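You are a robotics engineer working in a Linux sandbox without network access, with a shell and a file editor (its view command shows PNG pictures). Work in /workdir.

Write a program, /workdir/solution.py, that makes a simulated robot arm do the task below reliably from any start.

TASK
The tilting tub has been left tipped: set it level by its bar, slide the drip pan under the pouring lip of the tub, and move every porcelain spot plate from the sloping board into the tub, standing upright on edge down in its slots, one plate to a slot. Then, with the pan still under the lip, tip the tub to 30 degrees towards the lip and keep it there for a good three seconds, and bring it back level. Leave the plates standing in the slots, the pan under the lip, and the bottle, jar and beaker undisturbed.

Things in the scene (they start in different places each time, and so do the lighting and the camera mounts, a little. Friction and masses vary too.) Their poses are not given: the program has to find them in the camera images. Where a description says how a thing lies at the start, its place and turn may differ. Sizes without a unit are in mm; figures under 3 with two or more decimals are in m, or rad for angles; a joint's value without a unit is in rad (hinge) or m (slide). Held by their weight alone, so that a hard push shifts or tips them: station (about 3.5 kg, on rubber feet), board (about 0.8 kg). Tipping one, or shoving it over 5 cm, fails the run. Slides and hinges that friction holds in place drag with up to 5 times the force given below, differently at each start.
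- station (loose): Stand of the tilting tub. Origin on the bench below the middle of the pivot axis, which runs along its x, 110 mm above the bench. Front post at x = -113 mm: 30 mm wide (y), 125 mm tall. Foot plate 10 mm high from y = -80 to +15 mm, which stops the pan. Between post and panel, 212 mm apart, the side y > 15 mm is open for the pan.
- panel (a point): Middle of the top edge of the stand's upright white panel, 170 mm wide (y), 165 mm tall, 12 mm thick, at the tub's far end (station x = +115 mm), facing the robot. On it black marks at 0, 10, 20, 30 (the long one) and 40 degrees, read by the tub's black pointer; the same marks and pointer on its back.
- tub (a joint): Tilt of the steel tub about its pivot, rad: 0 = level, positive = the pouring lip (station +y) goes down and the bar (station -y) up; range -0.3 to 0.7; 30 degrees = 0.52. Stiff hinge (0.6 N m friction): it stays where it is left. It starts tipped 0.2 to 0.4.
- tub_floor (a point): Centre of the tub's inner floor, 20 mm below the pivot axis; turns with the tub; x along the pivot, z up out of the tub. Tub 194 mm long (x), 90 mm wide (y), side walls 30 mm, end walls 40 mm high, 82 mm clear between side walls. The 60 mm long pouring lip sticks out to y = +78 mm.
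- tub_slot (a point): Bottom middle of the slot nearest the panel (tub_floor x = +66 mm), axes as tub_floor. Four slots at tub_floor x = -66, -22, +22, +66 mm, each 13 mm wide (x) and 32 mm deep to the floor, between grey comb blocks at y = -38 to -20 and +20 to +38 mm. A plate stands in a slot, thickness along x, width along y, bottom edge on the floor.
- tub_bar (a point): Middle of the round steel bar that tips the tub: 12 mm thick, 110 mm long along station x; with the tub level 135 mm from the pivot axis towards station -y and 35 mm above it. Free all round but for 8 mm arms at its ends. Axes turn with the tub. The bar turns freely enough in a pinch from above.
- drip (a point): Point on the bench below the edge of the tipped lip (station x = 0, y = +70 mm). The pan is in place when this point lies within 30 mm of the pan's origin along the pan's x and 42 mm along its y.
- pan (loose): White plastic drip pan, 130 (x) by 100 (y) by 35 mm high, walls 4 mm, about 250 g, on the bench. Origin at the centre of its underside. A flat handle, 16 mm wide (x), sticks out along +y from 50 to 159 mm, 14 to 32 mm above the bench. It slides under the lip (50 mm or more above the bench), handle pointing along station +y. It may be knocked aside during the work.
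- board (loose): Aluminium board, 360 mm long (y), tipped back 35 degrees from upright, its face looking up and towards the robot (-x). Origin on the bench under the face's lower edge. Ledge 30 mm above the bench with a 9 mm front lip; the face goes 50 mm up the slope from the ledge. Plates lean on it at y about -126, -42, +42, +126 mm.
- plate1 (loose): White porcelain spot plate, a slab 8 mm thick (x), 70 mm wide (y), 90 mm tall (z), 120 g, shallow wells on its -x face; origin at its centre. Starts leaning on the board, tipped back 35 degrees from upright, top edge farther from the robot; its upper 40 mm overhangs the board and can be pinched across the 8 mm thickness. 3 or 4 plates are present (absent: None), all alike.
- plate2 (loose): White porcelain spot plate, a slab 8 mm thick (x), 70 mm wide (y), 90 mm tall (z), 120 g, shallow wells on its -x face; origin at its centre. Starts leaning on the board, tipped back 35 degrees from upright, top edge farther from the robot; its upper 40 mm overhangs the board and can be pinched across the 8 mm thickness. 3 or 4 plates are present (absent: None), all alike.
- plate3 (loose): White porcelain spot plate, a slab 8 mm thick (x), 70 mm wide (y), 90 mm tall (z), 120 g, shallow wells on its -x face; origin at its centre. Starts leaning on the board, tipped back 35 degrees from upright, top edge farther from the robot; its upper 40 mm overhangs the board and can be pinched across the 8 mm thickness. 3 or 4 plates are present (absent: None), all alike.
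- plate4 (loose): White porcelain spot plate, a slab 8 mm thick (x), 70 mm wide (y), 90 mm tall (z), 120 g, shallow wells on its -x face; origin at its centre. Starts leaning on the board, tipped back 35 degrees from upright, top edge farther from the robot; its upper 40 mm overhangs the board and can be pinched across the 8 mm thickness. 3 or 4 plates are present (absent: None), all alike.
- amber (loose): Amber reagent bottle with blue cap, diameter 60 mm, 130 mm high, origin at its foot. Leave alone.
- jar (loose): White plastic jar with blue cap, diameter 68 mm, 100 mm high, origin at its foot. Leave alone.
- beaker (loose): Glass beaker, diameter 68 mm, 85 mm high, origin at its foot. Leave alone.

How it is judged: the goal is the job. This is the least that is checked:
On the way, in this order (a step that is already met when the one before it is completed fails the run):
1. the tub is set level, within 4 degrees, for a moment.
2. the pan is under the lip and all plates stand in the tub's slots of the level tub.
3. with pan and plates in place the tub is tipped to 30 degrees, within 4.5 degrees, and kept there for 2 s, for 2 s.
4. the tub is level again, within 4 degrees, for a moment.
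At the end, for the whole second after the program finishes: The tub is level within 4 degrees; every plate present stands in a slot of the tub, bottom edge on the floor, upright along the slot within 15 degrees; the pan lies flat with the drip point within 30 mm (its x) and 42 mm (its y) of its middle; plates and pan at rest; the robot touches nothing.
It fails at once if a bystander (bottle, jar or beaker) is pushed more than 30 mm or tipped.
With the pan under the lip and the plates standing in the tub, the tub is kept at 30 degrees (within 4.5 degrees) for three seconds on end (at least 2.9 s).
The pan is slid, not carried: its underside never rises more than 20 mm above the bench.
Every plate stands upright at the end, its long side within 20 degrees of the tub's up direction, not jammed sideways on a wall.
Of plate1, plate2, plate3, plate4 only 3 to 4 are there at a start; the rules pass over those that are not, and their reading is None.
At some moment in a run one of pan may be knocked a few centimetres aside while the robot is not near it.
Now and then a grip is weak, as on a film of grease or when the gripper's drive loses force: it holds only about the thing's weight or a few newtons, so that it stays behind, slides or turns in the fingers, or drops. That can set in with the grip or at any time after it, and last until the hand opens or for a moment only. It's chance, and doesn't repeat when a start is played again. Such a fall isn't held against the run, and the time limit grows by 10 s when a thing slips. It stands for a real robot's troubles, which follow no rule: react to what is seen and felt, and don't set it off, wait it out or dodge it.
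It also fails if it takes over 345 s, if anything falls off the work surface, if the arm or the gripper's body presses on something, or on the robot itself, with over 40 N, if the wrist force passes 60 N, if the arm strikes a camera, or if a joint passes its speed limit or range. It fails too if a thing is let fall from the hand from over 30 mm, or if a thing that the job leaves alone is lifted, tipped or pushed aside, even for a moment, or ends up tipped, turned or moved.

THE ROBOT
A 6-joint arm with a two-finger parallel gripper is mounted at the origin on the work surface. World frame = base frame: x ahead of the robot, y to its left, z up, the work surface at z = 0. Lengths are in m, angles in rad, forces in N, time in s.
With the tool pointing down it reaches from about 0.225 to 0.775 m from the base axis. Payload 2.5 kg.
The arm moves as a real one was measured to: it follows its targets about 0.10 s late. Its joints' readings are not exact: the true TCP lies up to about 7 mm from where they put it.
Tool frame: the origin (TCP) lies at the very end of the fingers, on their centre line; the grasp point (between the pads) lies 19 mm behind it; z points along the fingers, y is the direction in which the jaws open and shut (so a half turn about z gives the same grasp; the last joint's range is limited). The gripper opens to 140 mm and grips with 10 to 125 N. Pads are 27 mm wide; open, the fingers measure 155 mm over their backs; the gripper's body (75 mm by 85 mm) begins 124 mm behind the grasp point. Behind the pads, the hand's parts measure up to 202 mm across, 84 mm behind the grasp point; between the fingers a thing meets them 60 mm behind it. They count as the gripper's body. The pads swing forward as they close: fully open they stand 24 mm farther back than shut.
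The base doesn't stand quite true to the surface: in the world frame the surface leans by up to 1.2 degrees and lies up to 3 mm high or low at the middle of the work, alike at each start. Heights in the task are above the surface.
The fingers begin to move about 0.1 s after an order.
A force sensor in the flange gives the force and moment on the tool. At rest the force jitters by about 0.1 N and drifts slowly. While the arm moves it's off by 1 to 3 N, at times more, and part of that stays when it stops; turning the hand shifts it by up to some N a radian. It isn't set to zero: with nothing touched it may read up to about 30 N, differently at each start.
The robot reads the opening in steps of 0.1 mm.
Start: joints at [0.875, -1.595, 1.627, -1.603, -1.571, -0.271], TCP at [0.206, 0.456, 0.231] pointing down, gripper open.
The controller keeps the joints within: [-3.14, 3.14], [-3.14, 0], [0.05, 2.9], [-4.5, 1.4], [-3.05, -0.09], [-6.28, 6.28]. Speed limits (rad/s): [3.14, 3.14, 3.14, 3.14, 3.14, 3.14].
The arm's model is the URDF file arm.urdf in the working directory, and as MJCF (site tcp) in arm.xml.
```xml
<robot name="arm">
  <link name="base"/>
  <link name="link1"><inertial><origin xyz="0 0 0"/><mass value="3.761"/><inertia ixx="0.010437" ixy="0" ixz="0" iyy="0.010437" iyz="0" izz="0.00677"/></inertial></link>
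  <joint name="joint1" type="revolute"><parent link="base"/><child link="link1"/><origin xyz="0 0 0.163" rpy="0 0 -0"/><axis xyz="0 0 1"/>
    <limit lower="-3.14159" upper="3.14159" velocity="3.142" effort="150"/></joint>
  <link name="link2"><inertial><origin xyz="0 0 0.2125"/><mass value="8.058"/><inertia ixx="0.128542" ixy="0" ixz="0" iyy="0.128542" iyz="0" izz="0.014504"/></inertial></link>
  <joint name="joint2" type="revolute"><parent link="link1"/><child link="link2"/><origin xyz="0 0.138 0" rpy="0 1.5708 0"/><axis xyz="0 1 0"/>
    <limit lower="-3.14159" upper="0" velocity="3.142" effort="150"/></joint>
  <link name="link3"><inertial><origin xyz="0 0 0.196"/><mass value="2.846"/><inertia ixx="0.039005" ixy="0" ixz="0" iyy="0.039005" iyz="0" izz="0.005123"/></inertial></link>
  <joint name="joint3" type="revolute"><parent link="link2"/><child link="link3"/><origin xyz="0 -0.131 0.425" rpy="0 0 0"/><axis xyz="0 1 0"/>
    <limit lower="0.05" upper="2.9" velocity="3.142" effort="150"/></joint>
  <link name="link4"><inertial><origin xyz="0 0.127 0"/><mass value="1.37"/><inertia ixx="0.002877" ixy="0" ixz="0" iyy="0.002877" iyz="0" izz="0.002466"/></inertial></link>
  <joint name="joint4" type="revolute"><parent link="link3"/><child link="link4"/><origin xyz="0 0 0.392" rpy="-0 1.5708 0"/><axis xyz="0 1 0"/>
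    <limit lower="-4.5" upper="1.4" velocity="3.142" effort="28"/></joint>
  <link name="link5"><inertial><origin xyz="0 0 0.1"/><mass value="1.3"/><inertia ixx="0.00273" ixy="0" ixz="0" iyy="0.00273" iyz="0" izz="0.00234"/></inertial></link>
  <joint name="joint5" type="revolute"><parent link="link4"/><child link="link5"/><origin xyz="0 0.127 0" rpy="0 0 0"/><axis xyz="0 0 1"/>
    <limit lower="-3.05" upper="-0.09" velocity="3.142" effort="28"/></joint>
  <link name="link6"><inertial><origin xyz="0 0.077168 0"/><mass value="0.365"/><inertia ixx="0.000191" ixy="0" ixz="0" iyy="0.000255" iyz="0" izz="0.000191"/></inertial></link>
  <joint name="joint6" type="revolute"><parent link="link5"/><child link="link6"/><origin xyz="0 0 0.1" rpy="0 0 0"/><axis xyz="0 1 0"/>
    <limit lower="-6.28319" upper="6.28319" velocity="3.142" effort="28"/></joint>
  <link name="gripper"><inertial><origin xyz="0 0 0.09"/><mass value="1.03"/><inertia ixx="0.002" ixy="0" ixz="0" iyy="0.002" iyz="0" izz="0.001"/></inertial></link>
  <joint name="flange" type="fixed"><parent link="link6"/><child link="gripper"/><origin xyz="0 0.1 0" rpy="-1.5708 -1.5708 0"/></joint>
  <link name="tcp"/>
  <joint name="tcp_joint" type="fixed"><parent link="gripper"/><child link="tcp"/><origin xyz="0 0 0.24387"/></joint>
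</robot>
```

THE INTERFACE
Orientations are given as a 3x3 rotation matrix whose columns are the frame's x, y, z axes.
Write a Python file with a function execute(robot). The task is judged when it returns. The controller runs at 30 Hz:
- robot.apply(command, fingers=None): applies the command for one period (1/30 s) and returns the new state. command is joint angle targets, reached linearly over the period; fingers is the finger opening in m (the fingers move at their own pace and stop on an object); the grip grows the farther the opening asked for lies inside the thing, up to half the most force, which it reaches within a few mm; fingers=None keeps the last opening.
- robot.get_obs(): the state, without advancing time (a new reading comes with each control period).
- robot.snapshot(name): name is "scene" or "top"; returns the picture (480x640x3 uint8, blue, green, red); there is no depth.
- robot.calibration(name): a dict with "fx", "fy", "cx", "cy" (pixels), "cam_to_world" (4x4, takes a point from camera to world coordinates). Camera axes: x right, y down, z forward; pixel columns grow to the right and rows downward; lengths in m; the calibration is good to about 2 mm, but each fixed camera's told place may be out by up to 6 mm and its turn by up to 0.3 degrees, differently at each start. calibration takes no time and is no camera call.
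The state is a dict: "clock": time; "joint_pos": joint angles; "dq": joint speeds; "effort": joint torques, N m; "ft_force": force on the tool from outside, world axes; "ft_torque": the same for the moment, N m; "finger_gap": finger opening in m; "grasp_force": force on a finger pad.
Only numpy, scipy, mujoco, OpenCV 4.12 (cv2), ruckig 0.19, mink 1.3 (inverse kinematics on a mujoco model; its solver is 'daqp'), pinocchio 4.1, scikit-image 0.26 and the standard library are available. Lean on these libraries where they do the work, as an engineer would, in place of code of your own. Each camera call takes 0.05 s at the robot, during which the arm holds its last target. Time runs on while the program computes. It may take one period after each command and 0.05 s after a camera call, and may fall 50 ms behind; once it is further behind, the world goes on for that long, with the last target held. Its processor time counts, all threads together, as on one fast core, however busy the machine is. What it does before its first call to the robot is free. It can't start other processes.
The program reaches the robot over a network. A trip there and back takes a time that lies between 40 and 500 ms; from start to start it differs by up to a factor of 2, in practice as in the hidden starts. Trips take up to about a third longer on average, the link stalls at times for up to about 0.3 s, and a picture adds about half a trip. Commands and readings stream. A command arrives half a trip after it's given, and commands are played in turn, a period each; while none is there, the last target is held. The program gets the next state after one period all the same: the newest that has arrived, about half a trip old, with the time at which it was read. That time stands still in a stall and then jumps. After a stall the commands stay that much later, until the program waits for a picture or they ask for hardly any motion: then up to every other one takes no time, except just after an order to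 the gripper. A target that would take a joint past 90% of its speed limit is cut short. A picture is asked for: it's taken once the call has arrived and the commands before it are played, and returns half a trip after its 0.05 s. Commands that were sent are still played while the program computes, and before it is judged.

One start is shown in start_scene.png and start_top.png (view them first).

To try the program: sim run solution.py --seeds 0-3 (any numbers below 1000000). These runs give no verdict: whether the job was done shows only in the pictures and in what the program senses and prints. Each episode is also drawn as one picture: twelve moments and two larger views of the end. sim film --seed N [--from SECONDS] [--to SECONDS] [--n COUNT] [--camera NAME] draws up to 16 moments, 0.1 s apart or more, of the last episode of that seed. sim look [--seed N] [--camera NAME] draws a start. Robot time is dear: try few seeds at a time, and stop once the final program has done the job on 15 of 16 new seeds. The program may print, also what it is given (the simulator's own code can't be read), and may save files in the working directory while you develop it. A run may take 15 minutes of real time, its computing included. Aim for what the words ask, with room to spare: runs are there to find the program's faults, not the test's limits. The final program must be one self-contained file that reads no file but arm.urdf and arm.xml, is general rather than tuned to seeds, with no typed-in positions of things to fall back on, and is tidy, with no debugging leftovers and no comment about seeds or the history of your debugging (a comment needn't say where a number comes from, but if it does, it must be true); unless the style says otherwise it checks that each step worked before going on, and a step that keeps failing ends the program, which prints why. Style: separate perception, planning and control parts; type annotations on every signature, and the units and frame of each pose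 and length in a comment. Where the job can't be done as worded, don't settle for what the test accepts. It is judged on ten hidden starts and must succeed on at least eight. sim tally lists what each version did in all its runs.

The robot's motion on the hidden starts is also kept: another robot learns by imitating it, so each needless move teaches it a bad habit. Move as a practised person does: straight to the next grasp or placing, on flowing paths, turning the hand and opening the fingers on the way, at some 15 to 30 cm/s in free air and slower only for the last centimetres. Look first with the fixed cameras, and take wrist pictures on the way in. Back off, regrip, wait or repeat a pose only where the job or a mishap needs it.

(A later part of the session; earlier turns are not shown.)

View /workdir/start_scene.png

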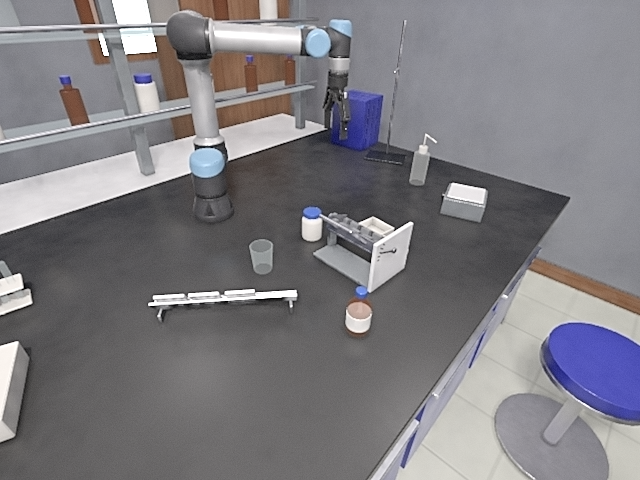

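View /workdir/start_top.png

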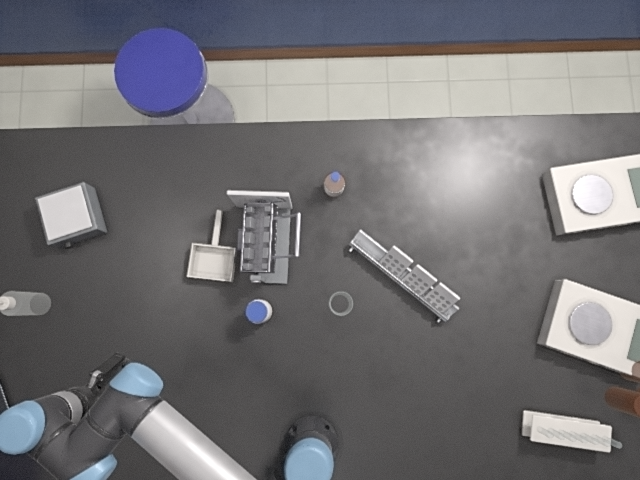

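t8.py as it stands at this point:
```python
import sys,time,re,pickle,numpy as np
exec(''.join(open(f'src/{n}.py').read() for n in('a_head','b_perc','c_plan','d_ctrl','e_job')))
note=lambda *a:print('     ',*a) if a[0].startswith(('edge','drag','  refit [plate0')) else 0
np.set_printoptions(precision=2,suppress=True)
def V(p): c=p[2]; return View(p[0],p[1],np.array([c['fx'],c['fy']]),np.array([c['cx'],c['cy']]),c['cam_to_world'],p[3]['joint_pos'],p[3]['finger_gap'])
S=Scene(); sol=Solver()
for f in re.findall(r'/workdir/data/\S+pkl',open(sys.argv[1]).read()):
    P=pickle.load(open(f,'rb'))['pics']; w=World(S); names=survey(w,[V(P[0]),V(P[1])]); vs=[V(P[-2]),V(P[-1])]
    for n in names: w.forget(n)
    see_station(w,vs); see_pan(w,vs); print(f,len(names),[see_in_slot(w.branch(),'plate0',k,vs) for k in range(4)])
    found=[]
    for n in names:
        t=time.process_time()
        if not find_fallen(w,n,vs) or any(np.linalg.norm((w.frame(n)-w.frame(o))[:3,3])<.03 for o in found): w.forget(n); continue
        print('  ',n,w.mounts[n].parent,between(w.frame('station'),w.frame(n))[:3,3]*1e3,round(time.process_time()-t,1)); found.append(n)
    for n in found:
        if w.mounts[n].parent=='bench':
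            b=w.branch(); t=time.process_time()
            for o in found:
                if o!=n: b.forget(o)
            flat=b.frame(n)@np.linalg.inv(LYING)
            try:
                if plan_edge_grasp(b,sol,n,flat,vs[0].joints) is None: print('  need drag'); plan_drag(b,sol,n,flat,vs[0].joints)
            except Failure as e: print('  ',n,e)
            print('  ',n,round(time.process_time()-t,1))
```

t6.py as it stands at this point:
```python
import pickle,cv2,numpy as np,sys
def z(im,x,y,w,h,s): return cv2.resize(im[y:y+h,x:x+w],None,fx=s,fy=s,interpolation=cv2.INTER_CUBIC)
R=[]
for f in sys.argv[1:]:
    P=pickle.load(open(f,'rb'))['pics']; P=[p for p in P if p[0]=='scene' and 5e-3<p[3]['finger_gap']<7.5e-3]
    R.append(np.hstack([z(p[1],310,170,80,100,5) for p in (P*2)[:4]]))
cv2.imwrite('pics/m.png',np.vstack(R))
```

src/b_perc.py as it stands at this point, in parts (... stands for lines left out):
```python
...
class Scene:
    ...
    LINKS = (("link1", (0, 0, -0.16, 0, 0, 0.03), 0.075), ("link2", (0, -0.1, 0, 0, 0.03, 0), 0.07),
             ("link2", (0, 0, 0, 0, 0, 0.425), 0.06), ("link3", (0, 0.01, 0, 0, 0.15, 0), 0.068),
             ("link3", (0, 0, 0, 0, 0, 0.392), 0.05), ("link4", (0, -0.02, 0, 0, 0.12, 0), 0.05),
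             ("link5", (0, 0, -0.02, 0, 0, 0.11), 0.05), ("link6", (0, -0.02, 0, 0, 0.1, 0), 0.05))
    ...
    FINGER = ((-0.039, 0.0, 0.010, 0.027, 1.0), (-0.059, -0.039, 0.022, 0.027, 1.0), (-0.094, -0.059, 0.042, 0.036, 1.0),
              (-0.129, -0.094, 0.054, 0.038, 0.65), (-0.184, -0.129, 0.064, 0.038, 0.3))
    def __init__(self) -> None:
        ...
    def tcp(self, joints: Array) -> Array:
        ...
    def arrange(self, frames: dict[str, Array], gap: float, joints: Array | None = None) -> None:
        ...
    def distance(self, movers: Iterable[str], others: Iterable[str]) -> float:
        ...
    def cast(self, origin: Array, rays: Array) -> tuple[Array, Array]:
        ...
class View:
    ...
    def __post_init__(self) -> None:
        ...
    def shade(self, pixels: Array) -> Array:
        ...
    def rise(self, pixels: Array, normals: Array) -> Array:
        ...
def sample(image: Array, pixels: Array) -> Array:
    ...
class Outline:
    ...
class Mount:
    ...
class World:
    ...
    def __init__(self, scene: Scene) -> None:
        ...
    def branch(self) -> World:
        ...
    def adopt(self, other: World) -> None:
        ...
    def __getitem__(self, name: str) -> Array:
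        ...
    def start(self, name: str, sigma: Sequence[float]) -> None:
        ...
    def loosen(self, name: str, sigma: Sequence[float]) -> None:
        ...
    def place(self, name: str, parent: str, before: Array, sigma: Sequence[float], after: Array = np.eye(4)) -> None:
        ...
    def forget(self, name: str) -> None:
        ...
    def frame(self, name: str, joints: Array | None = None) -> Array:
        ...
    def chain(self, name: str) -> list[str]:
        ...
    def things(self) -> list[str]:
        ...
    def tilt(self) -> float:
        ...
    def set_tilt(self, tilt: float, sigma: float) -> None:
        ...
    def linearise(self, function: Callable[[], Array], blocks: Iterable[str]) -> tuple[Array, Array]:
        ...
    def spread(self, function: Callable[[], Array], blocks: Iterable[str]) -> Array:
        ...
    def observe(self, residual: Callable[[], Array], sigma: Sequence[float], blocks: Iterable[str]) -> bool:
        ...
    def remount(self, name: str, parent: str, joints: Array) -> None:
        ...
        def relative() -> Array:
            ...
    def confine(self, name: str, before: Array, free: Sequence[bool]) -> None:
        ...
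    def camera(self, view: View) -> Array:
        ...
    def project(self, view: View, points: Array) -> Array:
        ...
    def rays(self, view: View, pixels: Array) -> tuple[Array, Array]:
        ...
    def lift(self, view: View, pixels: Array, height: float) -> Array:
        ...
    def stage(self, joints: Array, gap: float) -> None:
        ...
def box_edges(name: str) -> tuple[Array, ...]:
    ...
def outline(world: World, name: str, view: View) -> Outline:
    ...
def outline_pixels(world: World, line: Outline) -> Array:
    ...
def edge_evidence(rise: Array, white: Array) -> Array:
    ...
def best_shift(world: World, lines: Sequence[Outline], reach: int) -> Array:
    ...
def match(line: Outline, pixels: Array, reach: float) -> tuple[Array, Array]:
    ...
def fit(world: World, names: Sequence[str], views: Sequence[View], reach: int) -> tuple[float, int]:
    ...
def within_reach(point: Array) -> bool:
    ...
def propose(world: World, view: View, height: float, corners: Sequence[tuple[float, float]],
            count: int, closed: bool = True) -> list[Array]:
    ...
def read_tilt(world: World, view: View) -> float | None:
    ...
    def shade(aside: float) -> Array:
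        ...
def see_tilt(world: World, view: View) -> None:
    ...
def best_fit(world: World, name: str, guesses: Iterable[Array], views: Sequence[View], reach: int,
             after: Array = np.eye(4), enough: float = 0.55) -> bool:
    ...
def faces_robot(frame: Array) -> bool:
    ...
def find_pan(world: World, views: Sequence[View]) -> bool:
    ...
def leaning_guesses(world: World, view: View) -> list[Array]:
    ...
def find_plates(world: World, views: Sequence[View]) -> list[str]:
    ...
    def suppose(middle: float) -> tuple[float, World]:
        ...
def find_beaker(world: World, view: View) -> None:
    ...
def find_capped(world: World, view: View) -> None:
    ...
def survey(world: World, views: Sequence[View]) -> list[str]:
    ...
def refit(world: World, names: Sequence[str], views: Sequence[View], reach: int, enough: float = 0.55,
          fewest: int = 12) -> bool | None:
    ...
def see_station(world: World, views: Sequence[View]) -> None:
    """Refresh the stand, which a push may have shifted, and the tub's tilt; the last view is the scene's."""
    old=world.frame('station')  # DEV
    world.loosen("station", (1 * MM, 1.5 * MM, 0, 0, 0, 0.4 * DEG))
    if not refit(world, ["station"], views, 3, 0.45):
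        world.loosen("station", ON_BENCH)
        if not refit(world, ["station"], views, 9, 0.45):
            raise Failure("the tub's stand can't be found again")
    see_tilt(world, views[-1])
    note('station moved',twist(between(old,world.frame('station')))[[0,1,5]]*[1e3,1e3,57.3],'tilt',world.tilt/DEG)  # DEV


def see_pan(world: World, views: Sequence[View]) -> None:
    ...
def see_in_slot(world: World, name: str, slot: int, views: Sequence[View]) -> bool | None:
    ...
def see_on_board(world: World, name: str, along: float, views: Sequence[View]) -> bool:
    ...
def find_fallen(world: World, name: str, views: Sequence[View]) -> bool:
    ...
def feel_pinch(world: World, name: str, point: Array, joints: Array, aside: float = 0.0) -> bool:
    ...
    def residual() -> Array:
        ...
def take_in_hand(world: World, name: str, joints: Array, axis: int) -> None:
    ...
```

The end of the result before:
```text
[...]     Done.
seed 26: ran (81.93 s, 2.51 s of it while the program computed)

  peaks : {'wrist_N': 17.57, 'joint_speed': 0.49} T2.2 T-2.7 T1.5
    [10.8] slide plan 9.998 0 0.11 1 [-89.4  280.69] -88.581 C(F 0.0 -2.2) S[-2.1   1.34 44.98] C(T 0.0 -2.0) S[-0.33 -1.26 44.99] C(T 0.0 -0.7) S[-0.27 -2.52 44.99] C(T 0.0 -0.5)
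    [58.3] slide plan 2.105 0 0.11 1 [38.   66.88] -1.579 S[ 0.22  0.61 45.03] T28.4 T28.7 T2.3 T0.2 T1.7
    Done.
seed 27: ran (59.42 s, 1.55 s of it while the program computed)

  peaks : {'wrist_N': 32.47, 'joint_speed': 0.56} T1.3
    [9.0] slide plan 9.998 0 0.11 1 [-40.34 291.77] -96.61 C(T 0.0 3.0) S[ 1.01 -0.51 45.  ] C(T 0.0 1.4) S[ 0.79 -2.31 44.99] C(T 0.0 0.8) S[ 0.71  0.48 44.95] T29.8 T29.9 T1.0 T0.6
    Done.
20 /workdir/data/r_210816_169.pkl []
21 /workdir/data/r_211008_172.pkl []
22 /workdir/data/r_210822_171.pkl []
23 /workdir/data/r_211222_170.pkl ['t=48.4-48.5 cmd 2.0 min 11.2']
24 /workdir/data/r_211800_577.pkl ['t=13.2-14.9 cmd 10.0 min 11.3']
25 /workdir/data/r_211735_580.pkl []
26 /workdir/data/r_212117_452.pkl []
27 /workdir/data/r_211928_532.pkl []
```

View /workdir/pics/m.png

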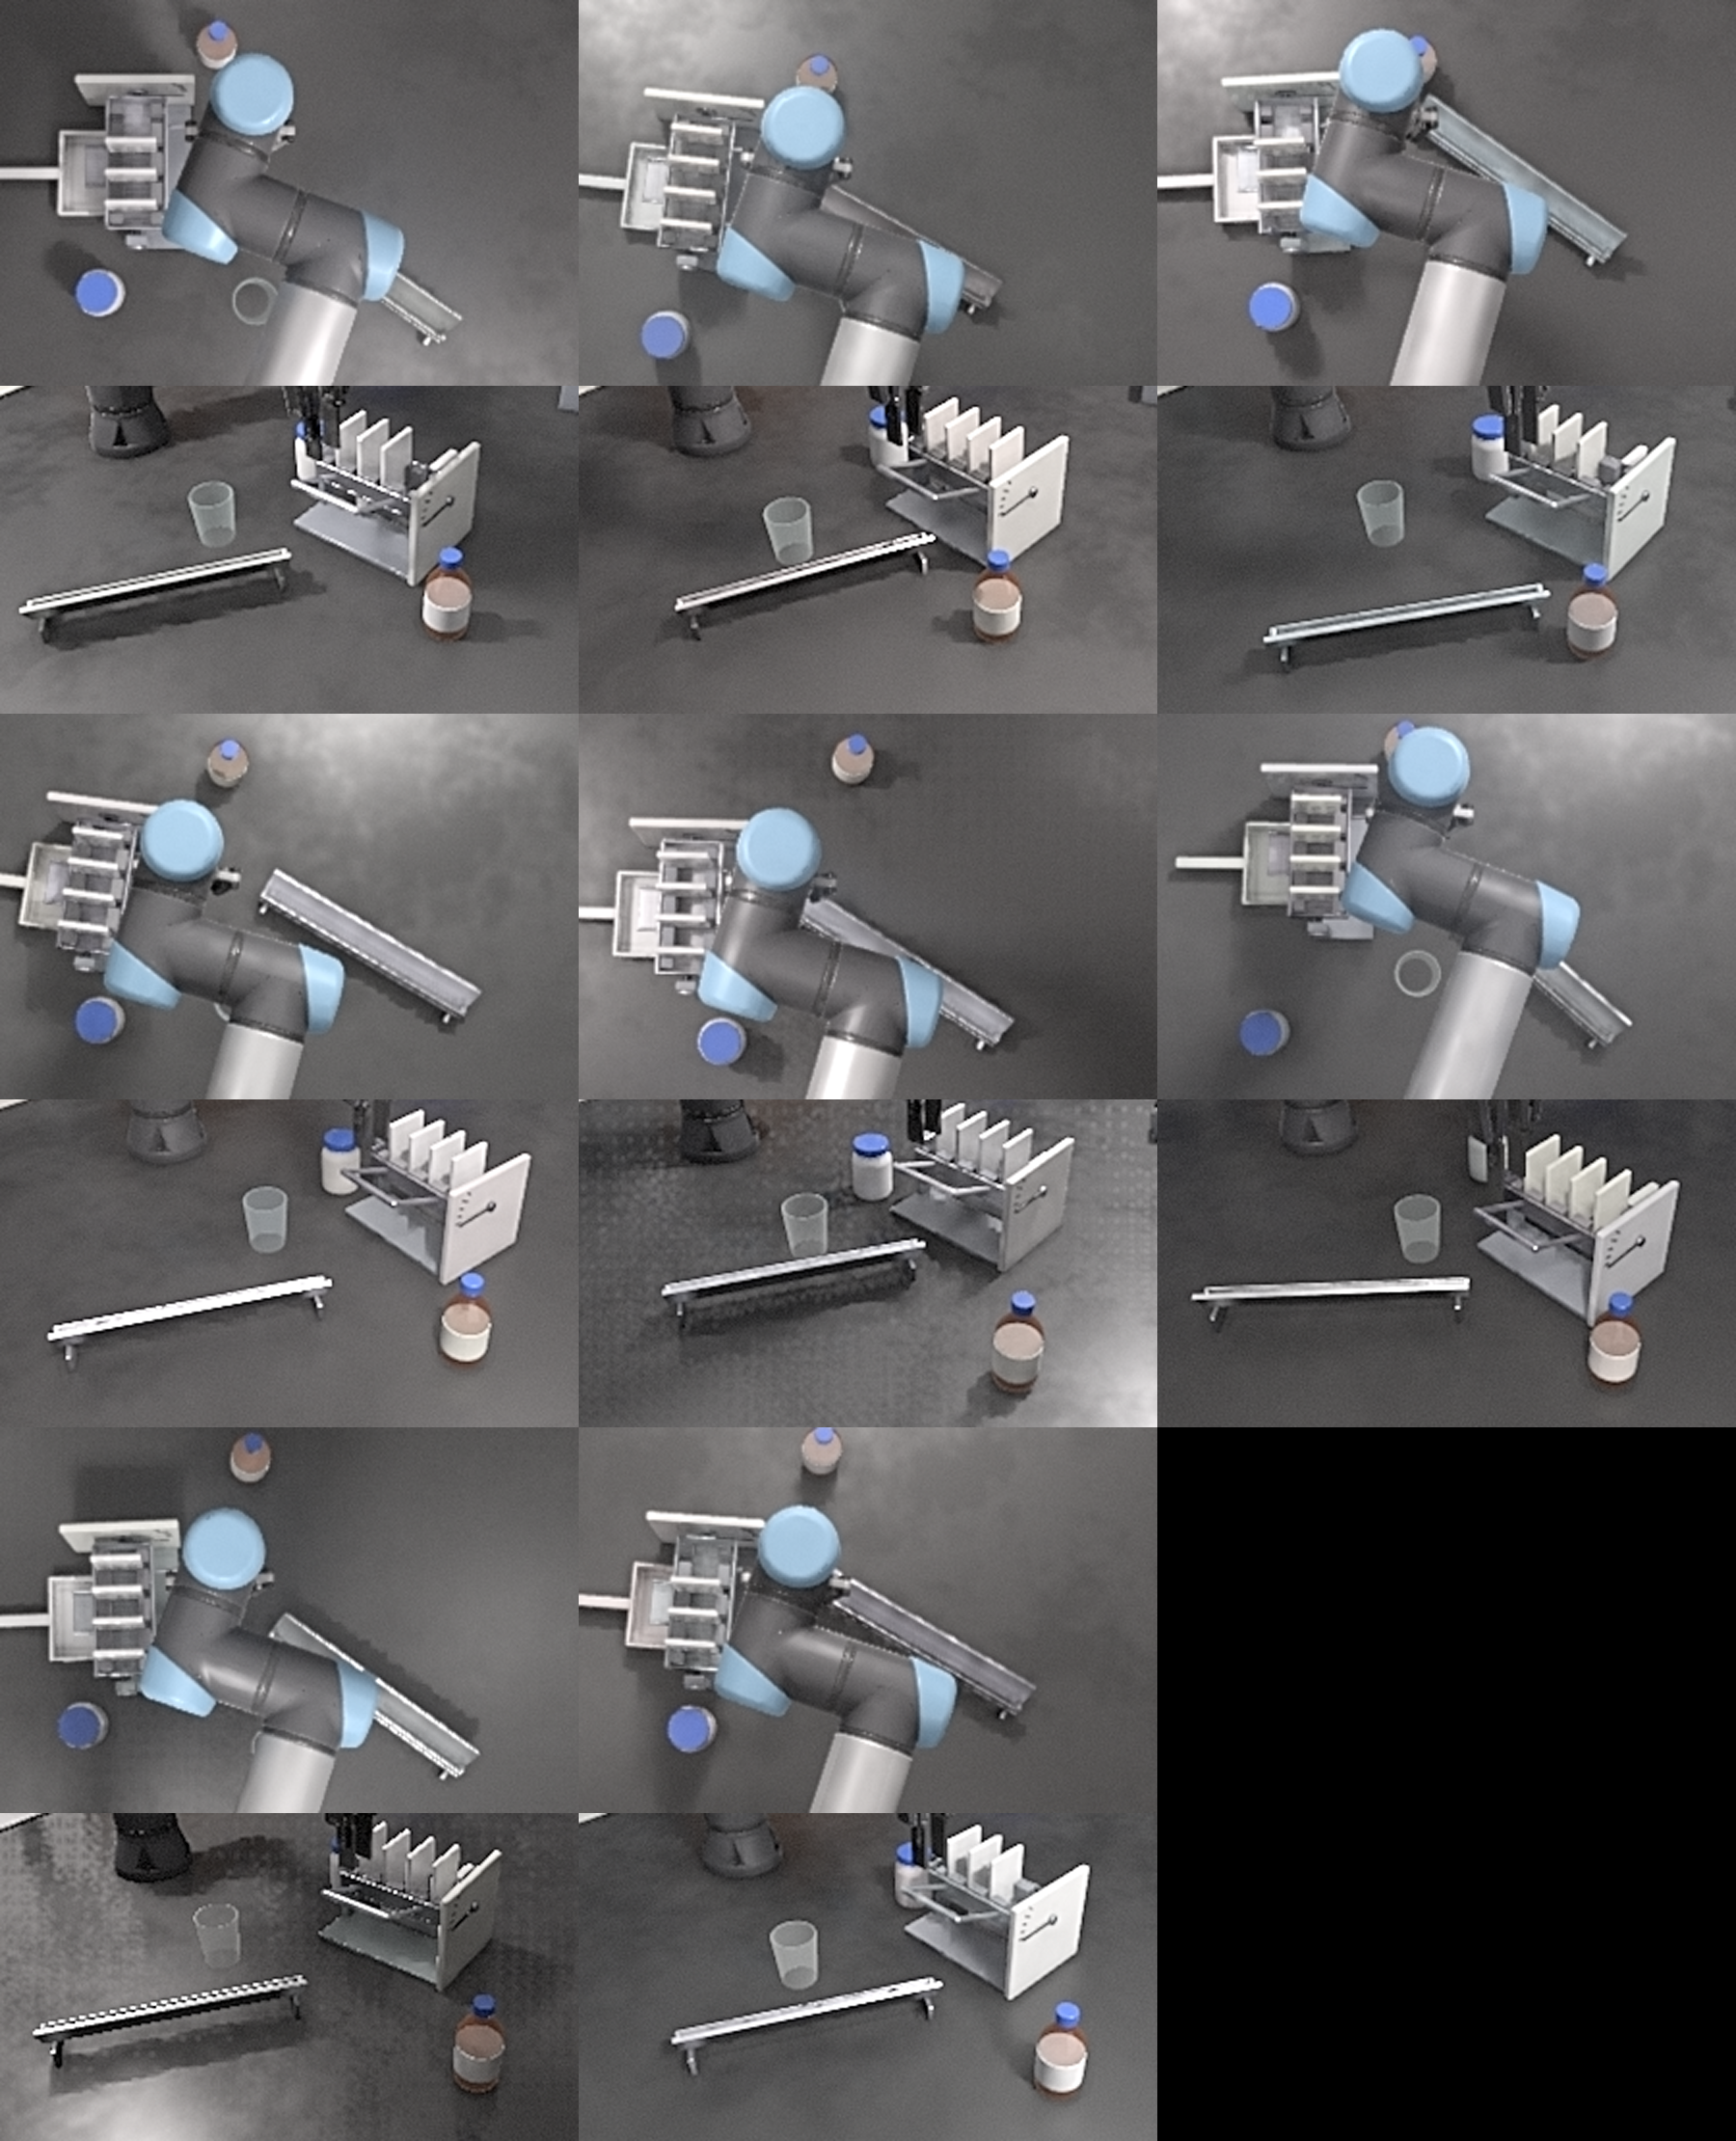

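```bash
cd /workdir; cat > t10.py <<'E'
exec(open('t8.py').read().split('for f in re')[0])
note=lambda *a:0
rows=[]
for f in ['data/r_212117_452.pkl','data/r_211735_580.pkl','data/r_211800_577.pkl']:
    P=pickle.load(open(f,'rb'))['pics']; w=World(S); names=survey(w,[V(P[0]),V(P[1])]); ims=[]; out=[]
    w0=w.branch()
    for p in P[1:]:
        if p[0]!='scene' or abs(S.tcp(p[3]['joint_pos'])[1,3]-w.frame('station')[1,3]+.12)>.06 and p is not P[1]: continue
        v=V(p); see_station(w,[v]); out.append((round(w.tilt/DEG,1),round(read_tilt(w0,v)/DEG,1),(twist(between(w0.frame('station'),w.frame('station')))[[0,1,5]]*[1e3,1e3,57]).round(1).tolist()))
        c=w0.project(v,carry(w0.frame('station'),(.121,-.04,.11))).astype(int); ims.append(cv2.resize(v.image[c[1]-22:c[1]+22,c[0]-18:c[0]+18],None,fx=6,fy=6,interpolation=cv2.INTER_NEAREST))
    print(out); rows.append(np.hstack((ims+[ims[0]*0]*9)[:9]))
cv2.imwrite('pics/m.png',np.vstack(rows))
E
export OMP_NUM_THREADS=1 OPENBLAS_NUM_THREADS=1; python t10.py; python pl.py data/r_211222_170.pkl:0:32 data/r_211222_170.pkl:46:79
```

View /workdir/pics/m.png

View /workdir/pics/p.png

```text
[(20.9, 21.0, [-0.0, 0.5, 0.0]), (2.1, 1.5, [0.2, 0.6, 0.2]), (-2.8, -3.1, [0.1, 0.9, 0.1]), (1.4, 1.5, [0.0, 1.2, -0.0]), (2.1, 1.4, [0.4, 1.2, -0.1]), (28.5, 28.5, [0.3, 1.0, -0.0]), (28.9, 28.8, [0.3, 1.1, -0.0]), (2.7, 1.7, [0.4, 1.0, 0.1]), (0.8, -0.0, [0.3, 1.0, 0.0]), (2.5, 1.5, [0.4, 0.9, 0.1])]
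[(13.6, 13.4, [0.1, -0.0, 0.1]), (1.2, 0.8, [0.1, -0.3, 0.2]), (2.1, 0.9, [0.4, -0.5, 0.2]), (29.5, 28.9, [0.4, -0.5, 0.2]), (29.7, 29.1, [0.4, -0.3, 0.2]), (3.0, 1.6, [0.5, -0.5, 0.2]), (0.7, -0.9, [0.6, -0.7, 0.3]), (0.8, -0.8, [0.5, -0.7, 0.3])]
[(17.8, 18.0, [-0.4, 0.5, 0.2]), (-0.0, 0.3, [-0.6, 0.8, 0.2]), (0.6, 0.7, [-0.7, 1.2, 0.2]), (30.8, 31.1, [-0.8, 1.4, 0.2]), (31.0, 31.3, [-1.0, 1.7, 0.1]), (0.0, 0.8, [-1.0, 1.6, 0.1]), (-0.3, 0.3, [-1.0, 1.7, 0.1])]
```

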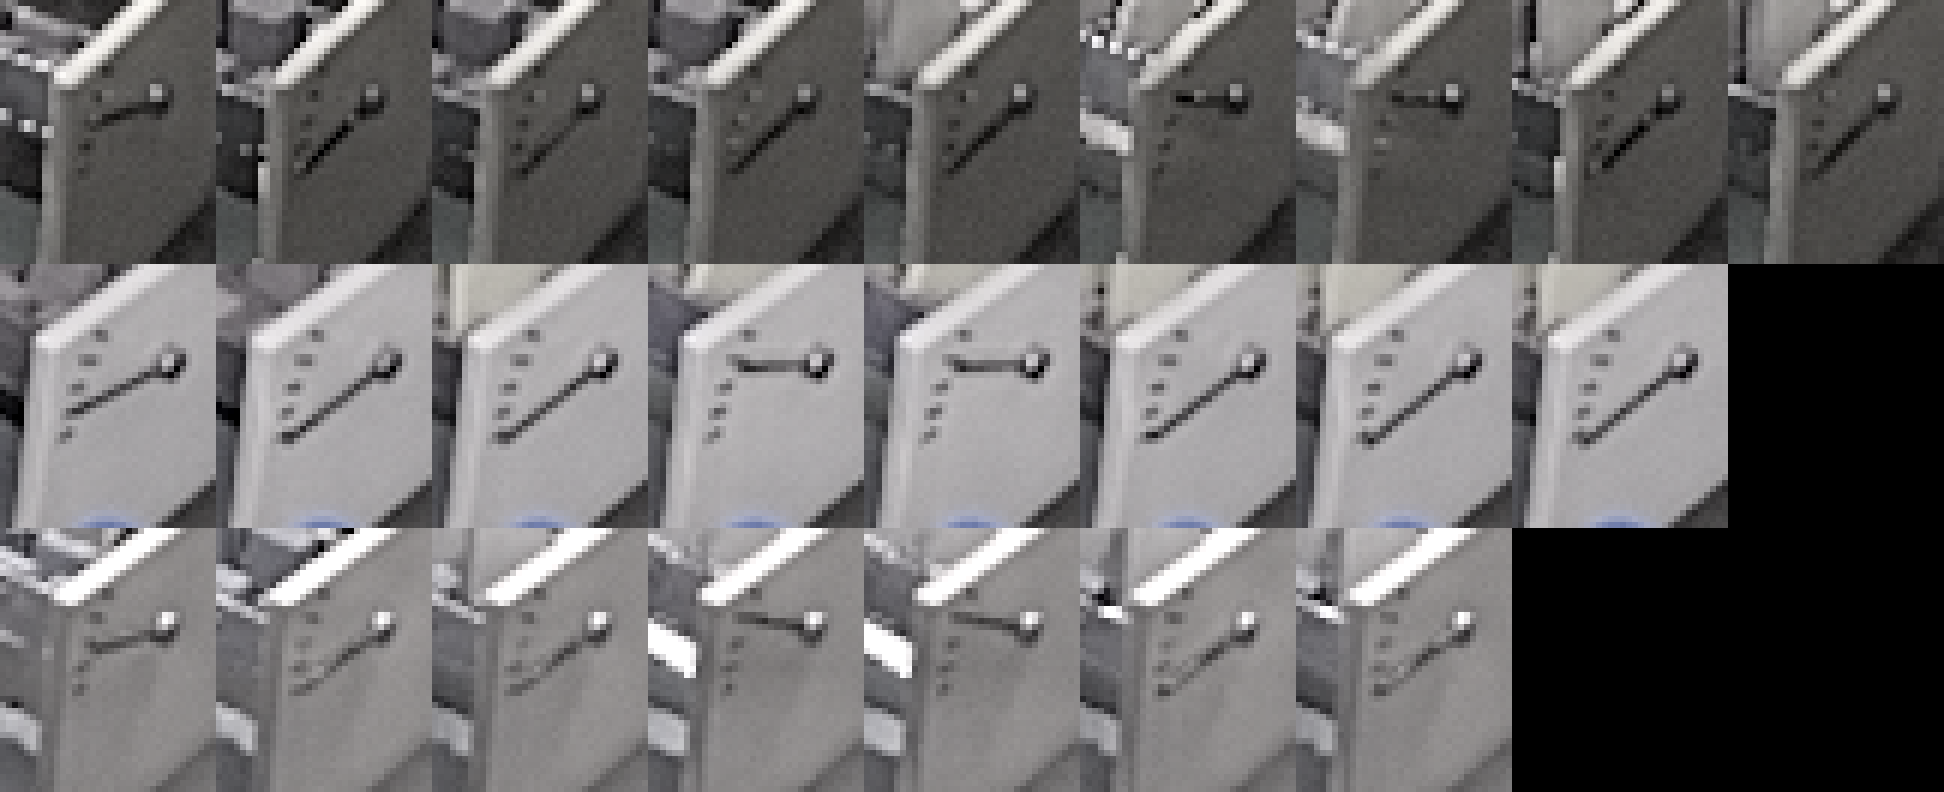

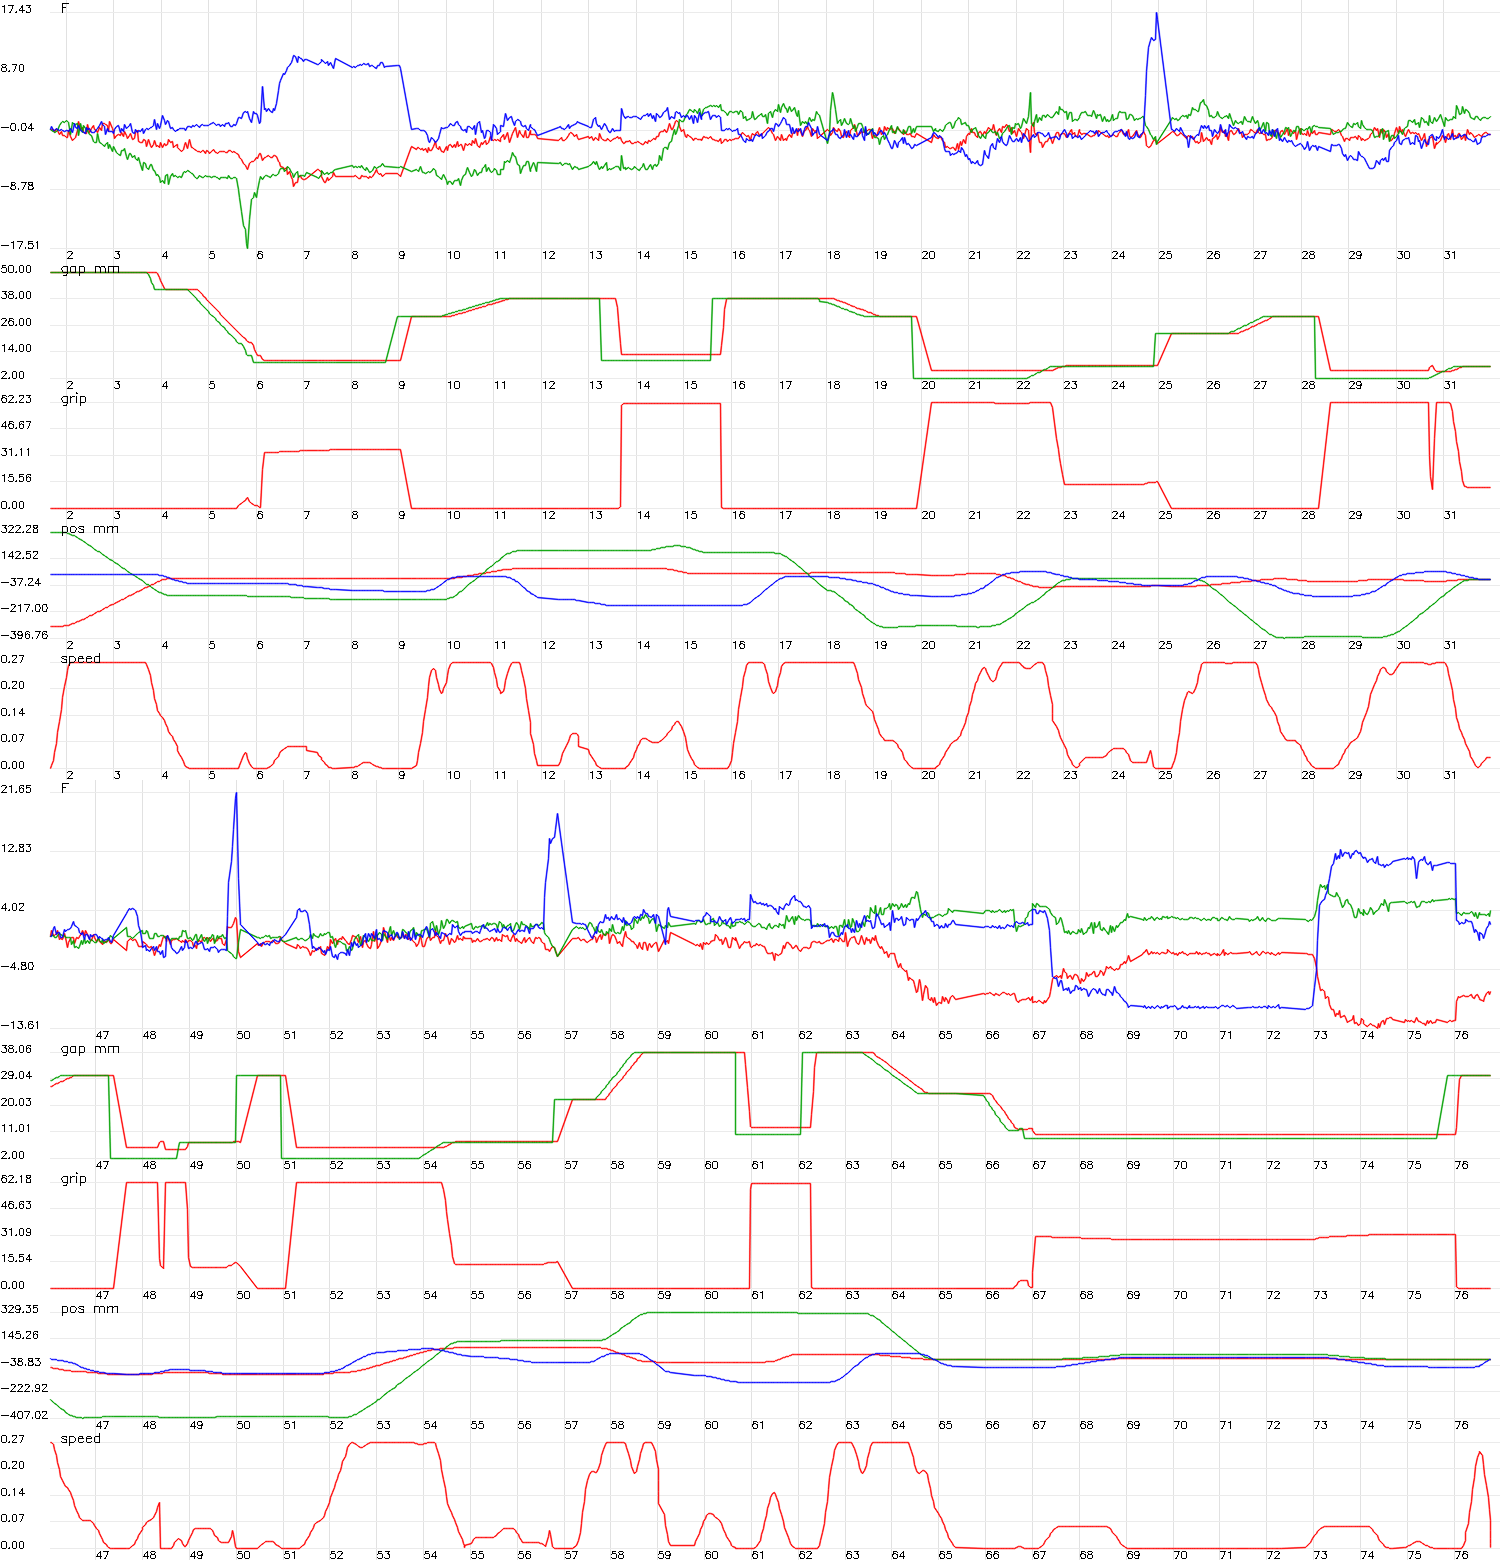

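```bash
cd /workdir; sed -i 's/world.loosen("station", (1 \* MM, 1.5 \* MM, 0, 0, 0, 0.4 \* DEG))/world.loosen("station", (0.15 * MM, 1.2 * MM, 0, 0, 0, 0.15 * DEG))/' src/b_perc.py; cat > t11.py <<'E'
exec(open('t8.py').read().split('for f in re')[0])
note=lambda *a:0
def rd(world,view):
    angles, radii = np.arange(-0.35, 0.75, 0.005), np.arange(0.024, 0.063, 0.002)
    station = world.frame("station")
    def shade(aside):
        flat = (radii + 1j * aside) * np.exp(1j * angles[:, None])
        return view.shade(world.project(view, carry(station, np.stack([np.full(flat.shape, POINTER_X), -flat.real, PIVOT_HEIGHT + flat.imag], -1))))
    s=shade(0); bg=np.median(s); c=1-s/bg; r=1-2*s/(shade(-.006)+shade(.006)+1)
    out=[]
    for d in (r.mean(1), np.abs(c).mean(1), np.minimum(np.abs(c),.5).mean(1), np.maximum(r,0).mean(1)):
        d=d-np.median(d); w=np.maximum(d-.5*d.max(),0); out.append((angles@w/w.sum()/DEG,d.max()))
    return np.array(out)
R=[]
for f in re.findall(r'/workdir/data/\S+pkl',open('logs/20-27.txt').read()+open('logs/4-7.txt').read()):
    P=pickle.load(open(f,'rb'))['pics']; w=World(S); names=survey(w,[V(P[0]),V(P[1])]); r0=rd(w,V(P[1])); rows=[]
    for p in P[2:]:
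        h=between(w.frame('station'),S.tcp(p[3]['joint_pos']))[:3,3]
        if p[0]!='scene' or abs(h[1]+.12)>.04: continue
        v=V(p); see_station(w,[v]); r=rd(w,v); rows.append(r); 
    rows=np.array(rows); print(f); 
    for k in range(4): print('   %5.1f'%r0[k,0],rows[:,k,0].round(1),'min %.2f'%rows[:,k,1].min())
E
export OMP_NUM_THREADS=1 OPENBLAS_NUM_THREADS=1; python t11.py
```

```text
/workdir/data/r_210816_169.pkl
    16.8 [ 0.8  0.8 29.8 29.7  1.6  1.6] min 0.52
    16.8 [ 0.9  0.9 29.8 29.6  1.8  1.7] min 0.51
    16.8 [ 0.9  0.9 29.8 29.6  1.7  1.7] min 0.43
    16.8 [ 0.8  0.7 29.8 29.7  1.5  1.6] min 0.49
/workdir/data/r_211008_172.pkl
    19.7 [ 1.4  1.7 30.2 30.4  1.9 -0.1  0.1] min 0.40
    19.7 [ 1.5  1.8 30.1 30.3  1.9 -0.   0.2] min 0.39
    19.7 [ 1.5  1.8 30.1 30.3  1.9 -0.   0.2] min 0.39
    19.7 [ 1.4  1.7 30.2 30.3  1.9 -0.1  0.1] min 0.38
/workdir/data/r_210822_171.pkl
    17.9 [ 1.5  1.4 29.3 29.5  1.6  1.8] min 0.33
    17.9 [ 1.5  1.5 29.2 29.3  1.6  1.9] min 0.33
    17.9 [ 1.5  1.5 29.2 29.3  1.6  1.9] min 0.33
    17.9 [ 1.5  1.4 29.3 29.5  1.6  1.8] min 0.31
/workdir/data/r_211222_170.pkl
    20.2 [ 1.6 -0.1  0.2 29.2 29.2  2.   0.1  0.4] min 0.43
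    20.3 [ 1.8  0.1  0.4 29.2 29.2  2.1  0.3  0.5] min 0.44
    20.3 [ 1.8  0.1  0.4 29.2 29.2  2.1  0.3  0.5] min 0.43
    20.2 [ 1.6 -0.1  0.2 29.2 29.2  2.   0.1  0.4] min 0.41
/workdir/data/r_211800_577.pkl
    18.0 [ 0.2  0.9 31.  31.1  0.8  0. ] min 0.22
    18.1 [ 1.3  1.6 30.9 31.1  0.9  0.8] min 0.23
    18.1 [ 1.3  1.6 30.9 31.1  0.9  0.8] min 0.23
    18.0 [ 0.9  1.6 31.  31.1  1.1  0.7] min 0.21
/workdir/data/r_211735_580.pkl
    13.3 [ 1.1  1.5 29.4 29.6  2.6  0.3  0.6] min 0.47
    13.4 [ 1.2  1.6 29.5 29.7  2.7  0.5  0.7] min 0.45
    13.4 [ 1.2  1.5 29.6 29.7  2.7  0.4  0.6] min 0.43
    13.4 [ 1.1  1.5 29.4 29.6  2.6  0.3  0.6] min 0.45
/workdir/data/r_212117_452.pkl
    21.0 [ 1.5 -3.   1.5  1.6 28.8 28.8  2.   0.6  2. ] min 0.35
    20.9 [ 1.5 -2.9  1.5  1.7 30.2 28.8  2.   0.5  2. ] min 0.31
    20.8 [ 1.1 -3.   1.6  1.7 30.1 28.8  1.7  0.5  1.6] min 0.31
    21.0 [ 1.6 -3.   1.4  1.6 29.  28.8  2.   0.6  2.1] min 0.32
/workdir/data/r_211928_532.pkl
    23.3 [ 1.4  1.5 29.3 29.3  0.9  0.9] min 0.43
    23.3 [ 1.5  1.6 29.3 29.3  1.   1. ] min 0.44
    23.3 [ 1.5  1.5 29.3 29.2  1.   1. ] min 0.43
    23.3 [ 1.4  1.5 29.3 29.3  0.9  0.9] min 0.40
/workdir/data/r_204500_635.pkl
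    19.1 [-0.3 -0.5 30.9 30.7 -0.5 -1.1] min 0.46
    19.0 [-0.4 -0.6 30.8 30.7 -0.6 -1.2] min 0.38
    19.0 [-0.4 -0.6 30.7 30.6 -0.7 -1.3] min 0.34
    19.1 [-0.3 -0.4 30.9 30.7 -0.5 -1.1] min 0.43
Traceback (most recent call last):
  File "/workdir/t11.py", line 20, in <module>
    v=V(p); see_station(w,[v]); r=rd(w,v); rows.append(r);
            ~~~~~~~~~~~^^^^^^^
  File "<string>", line 738, in see_station
Failure: the tub's stand can't be found again
```

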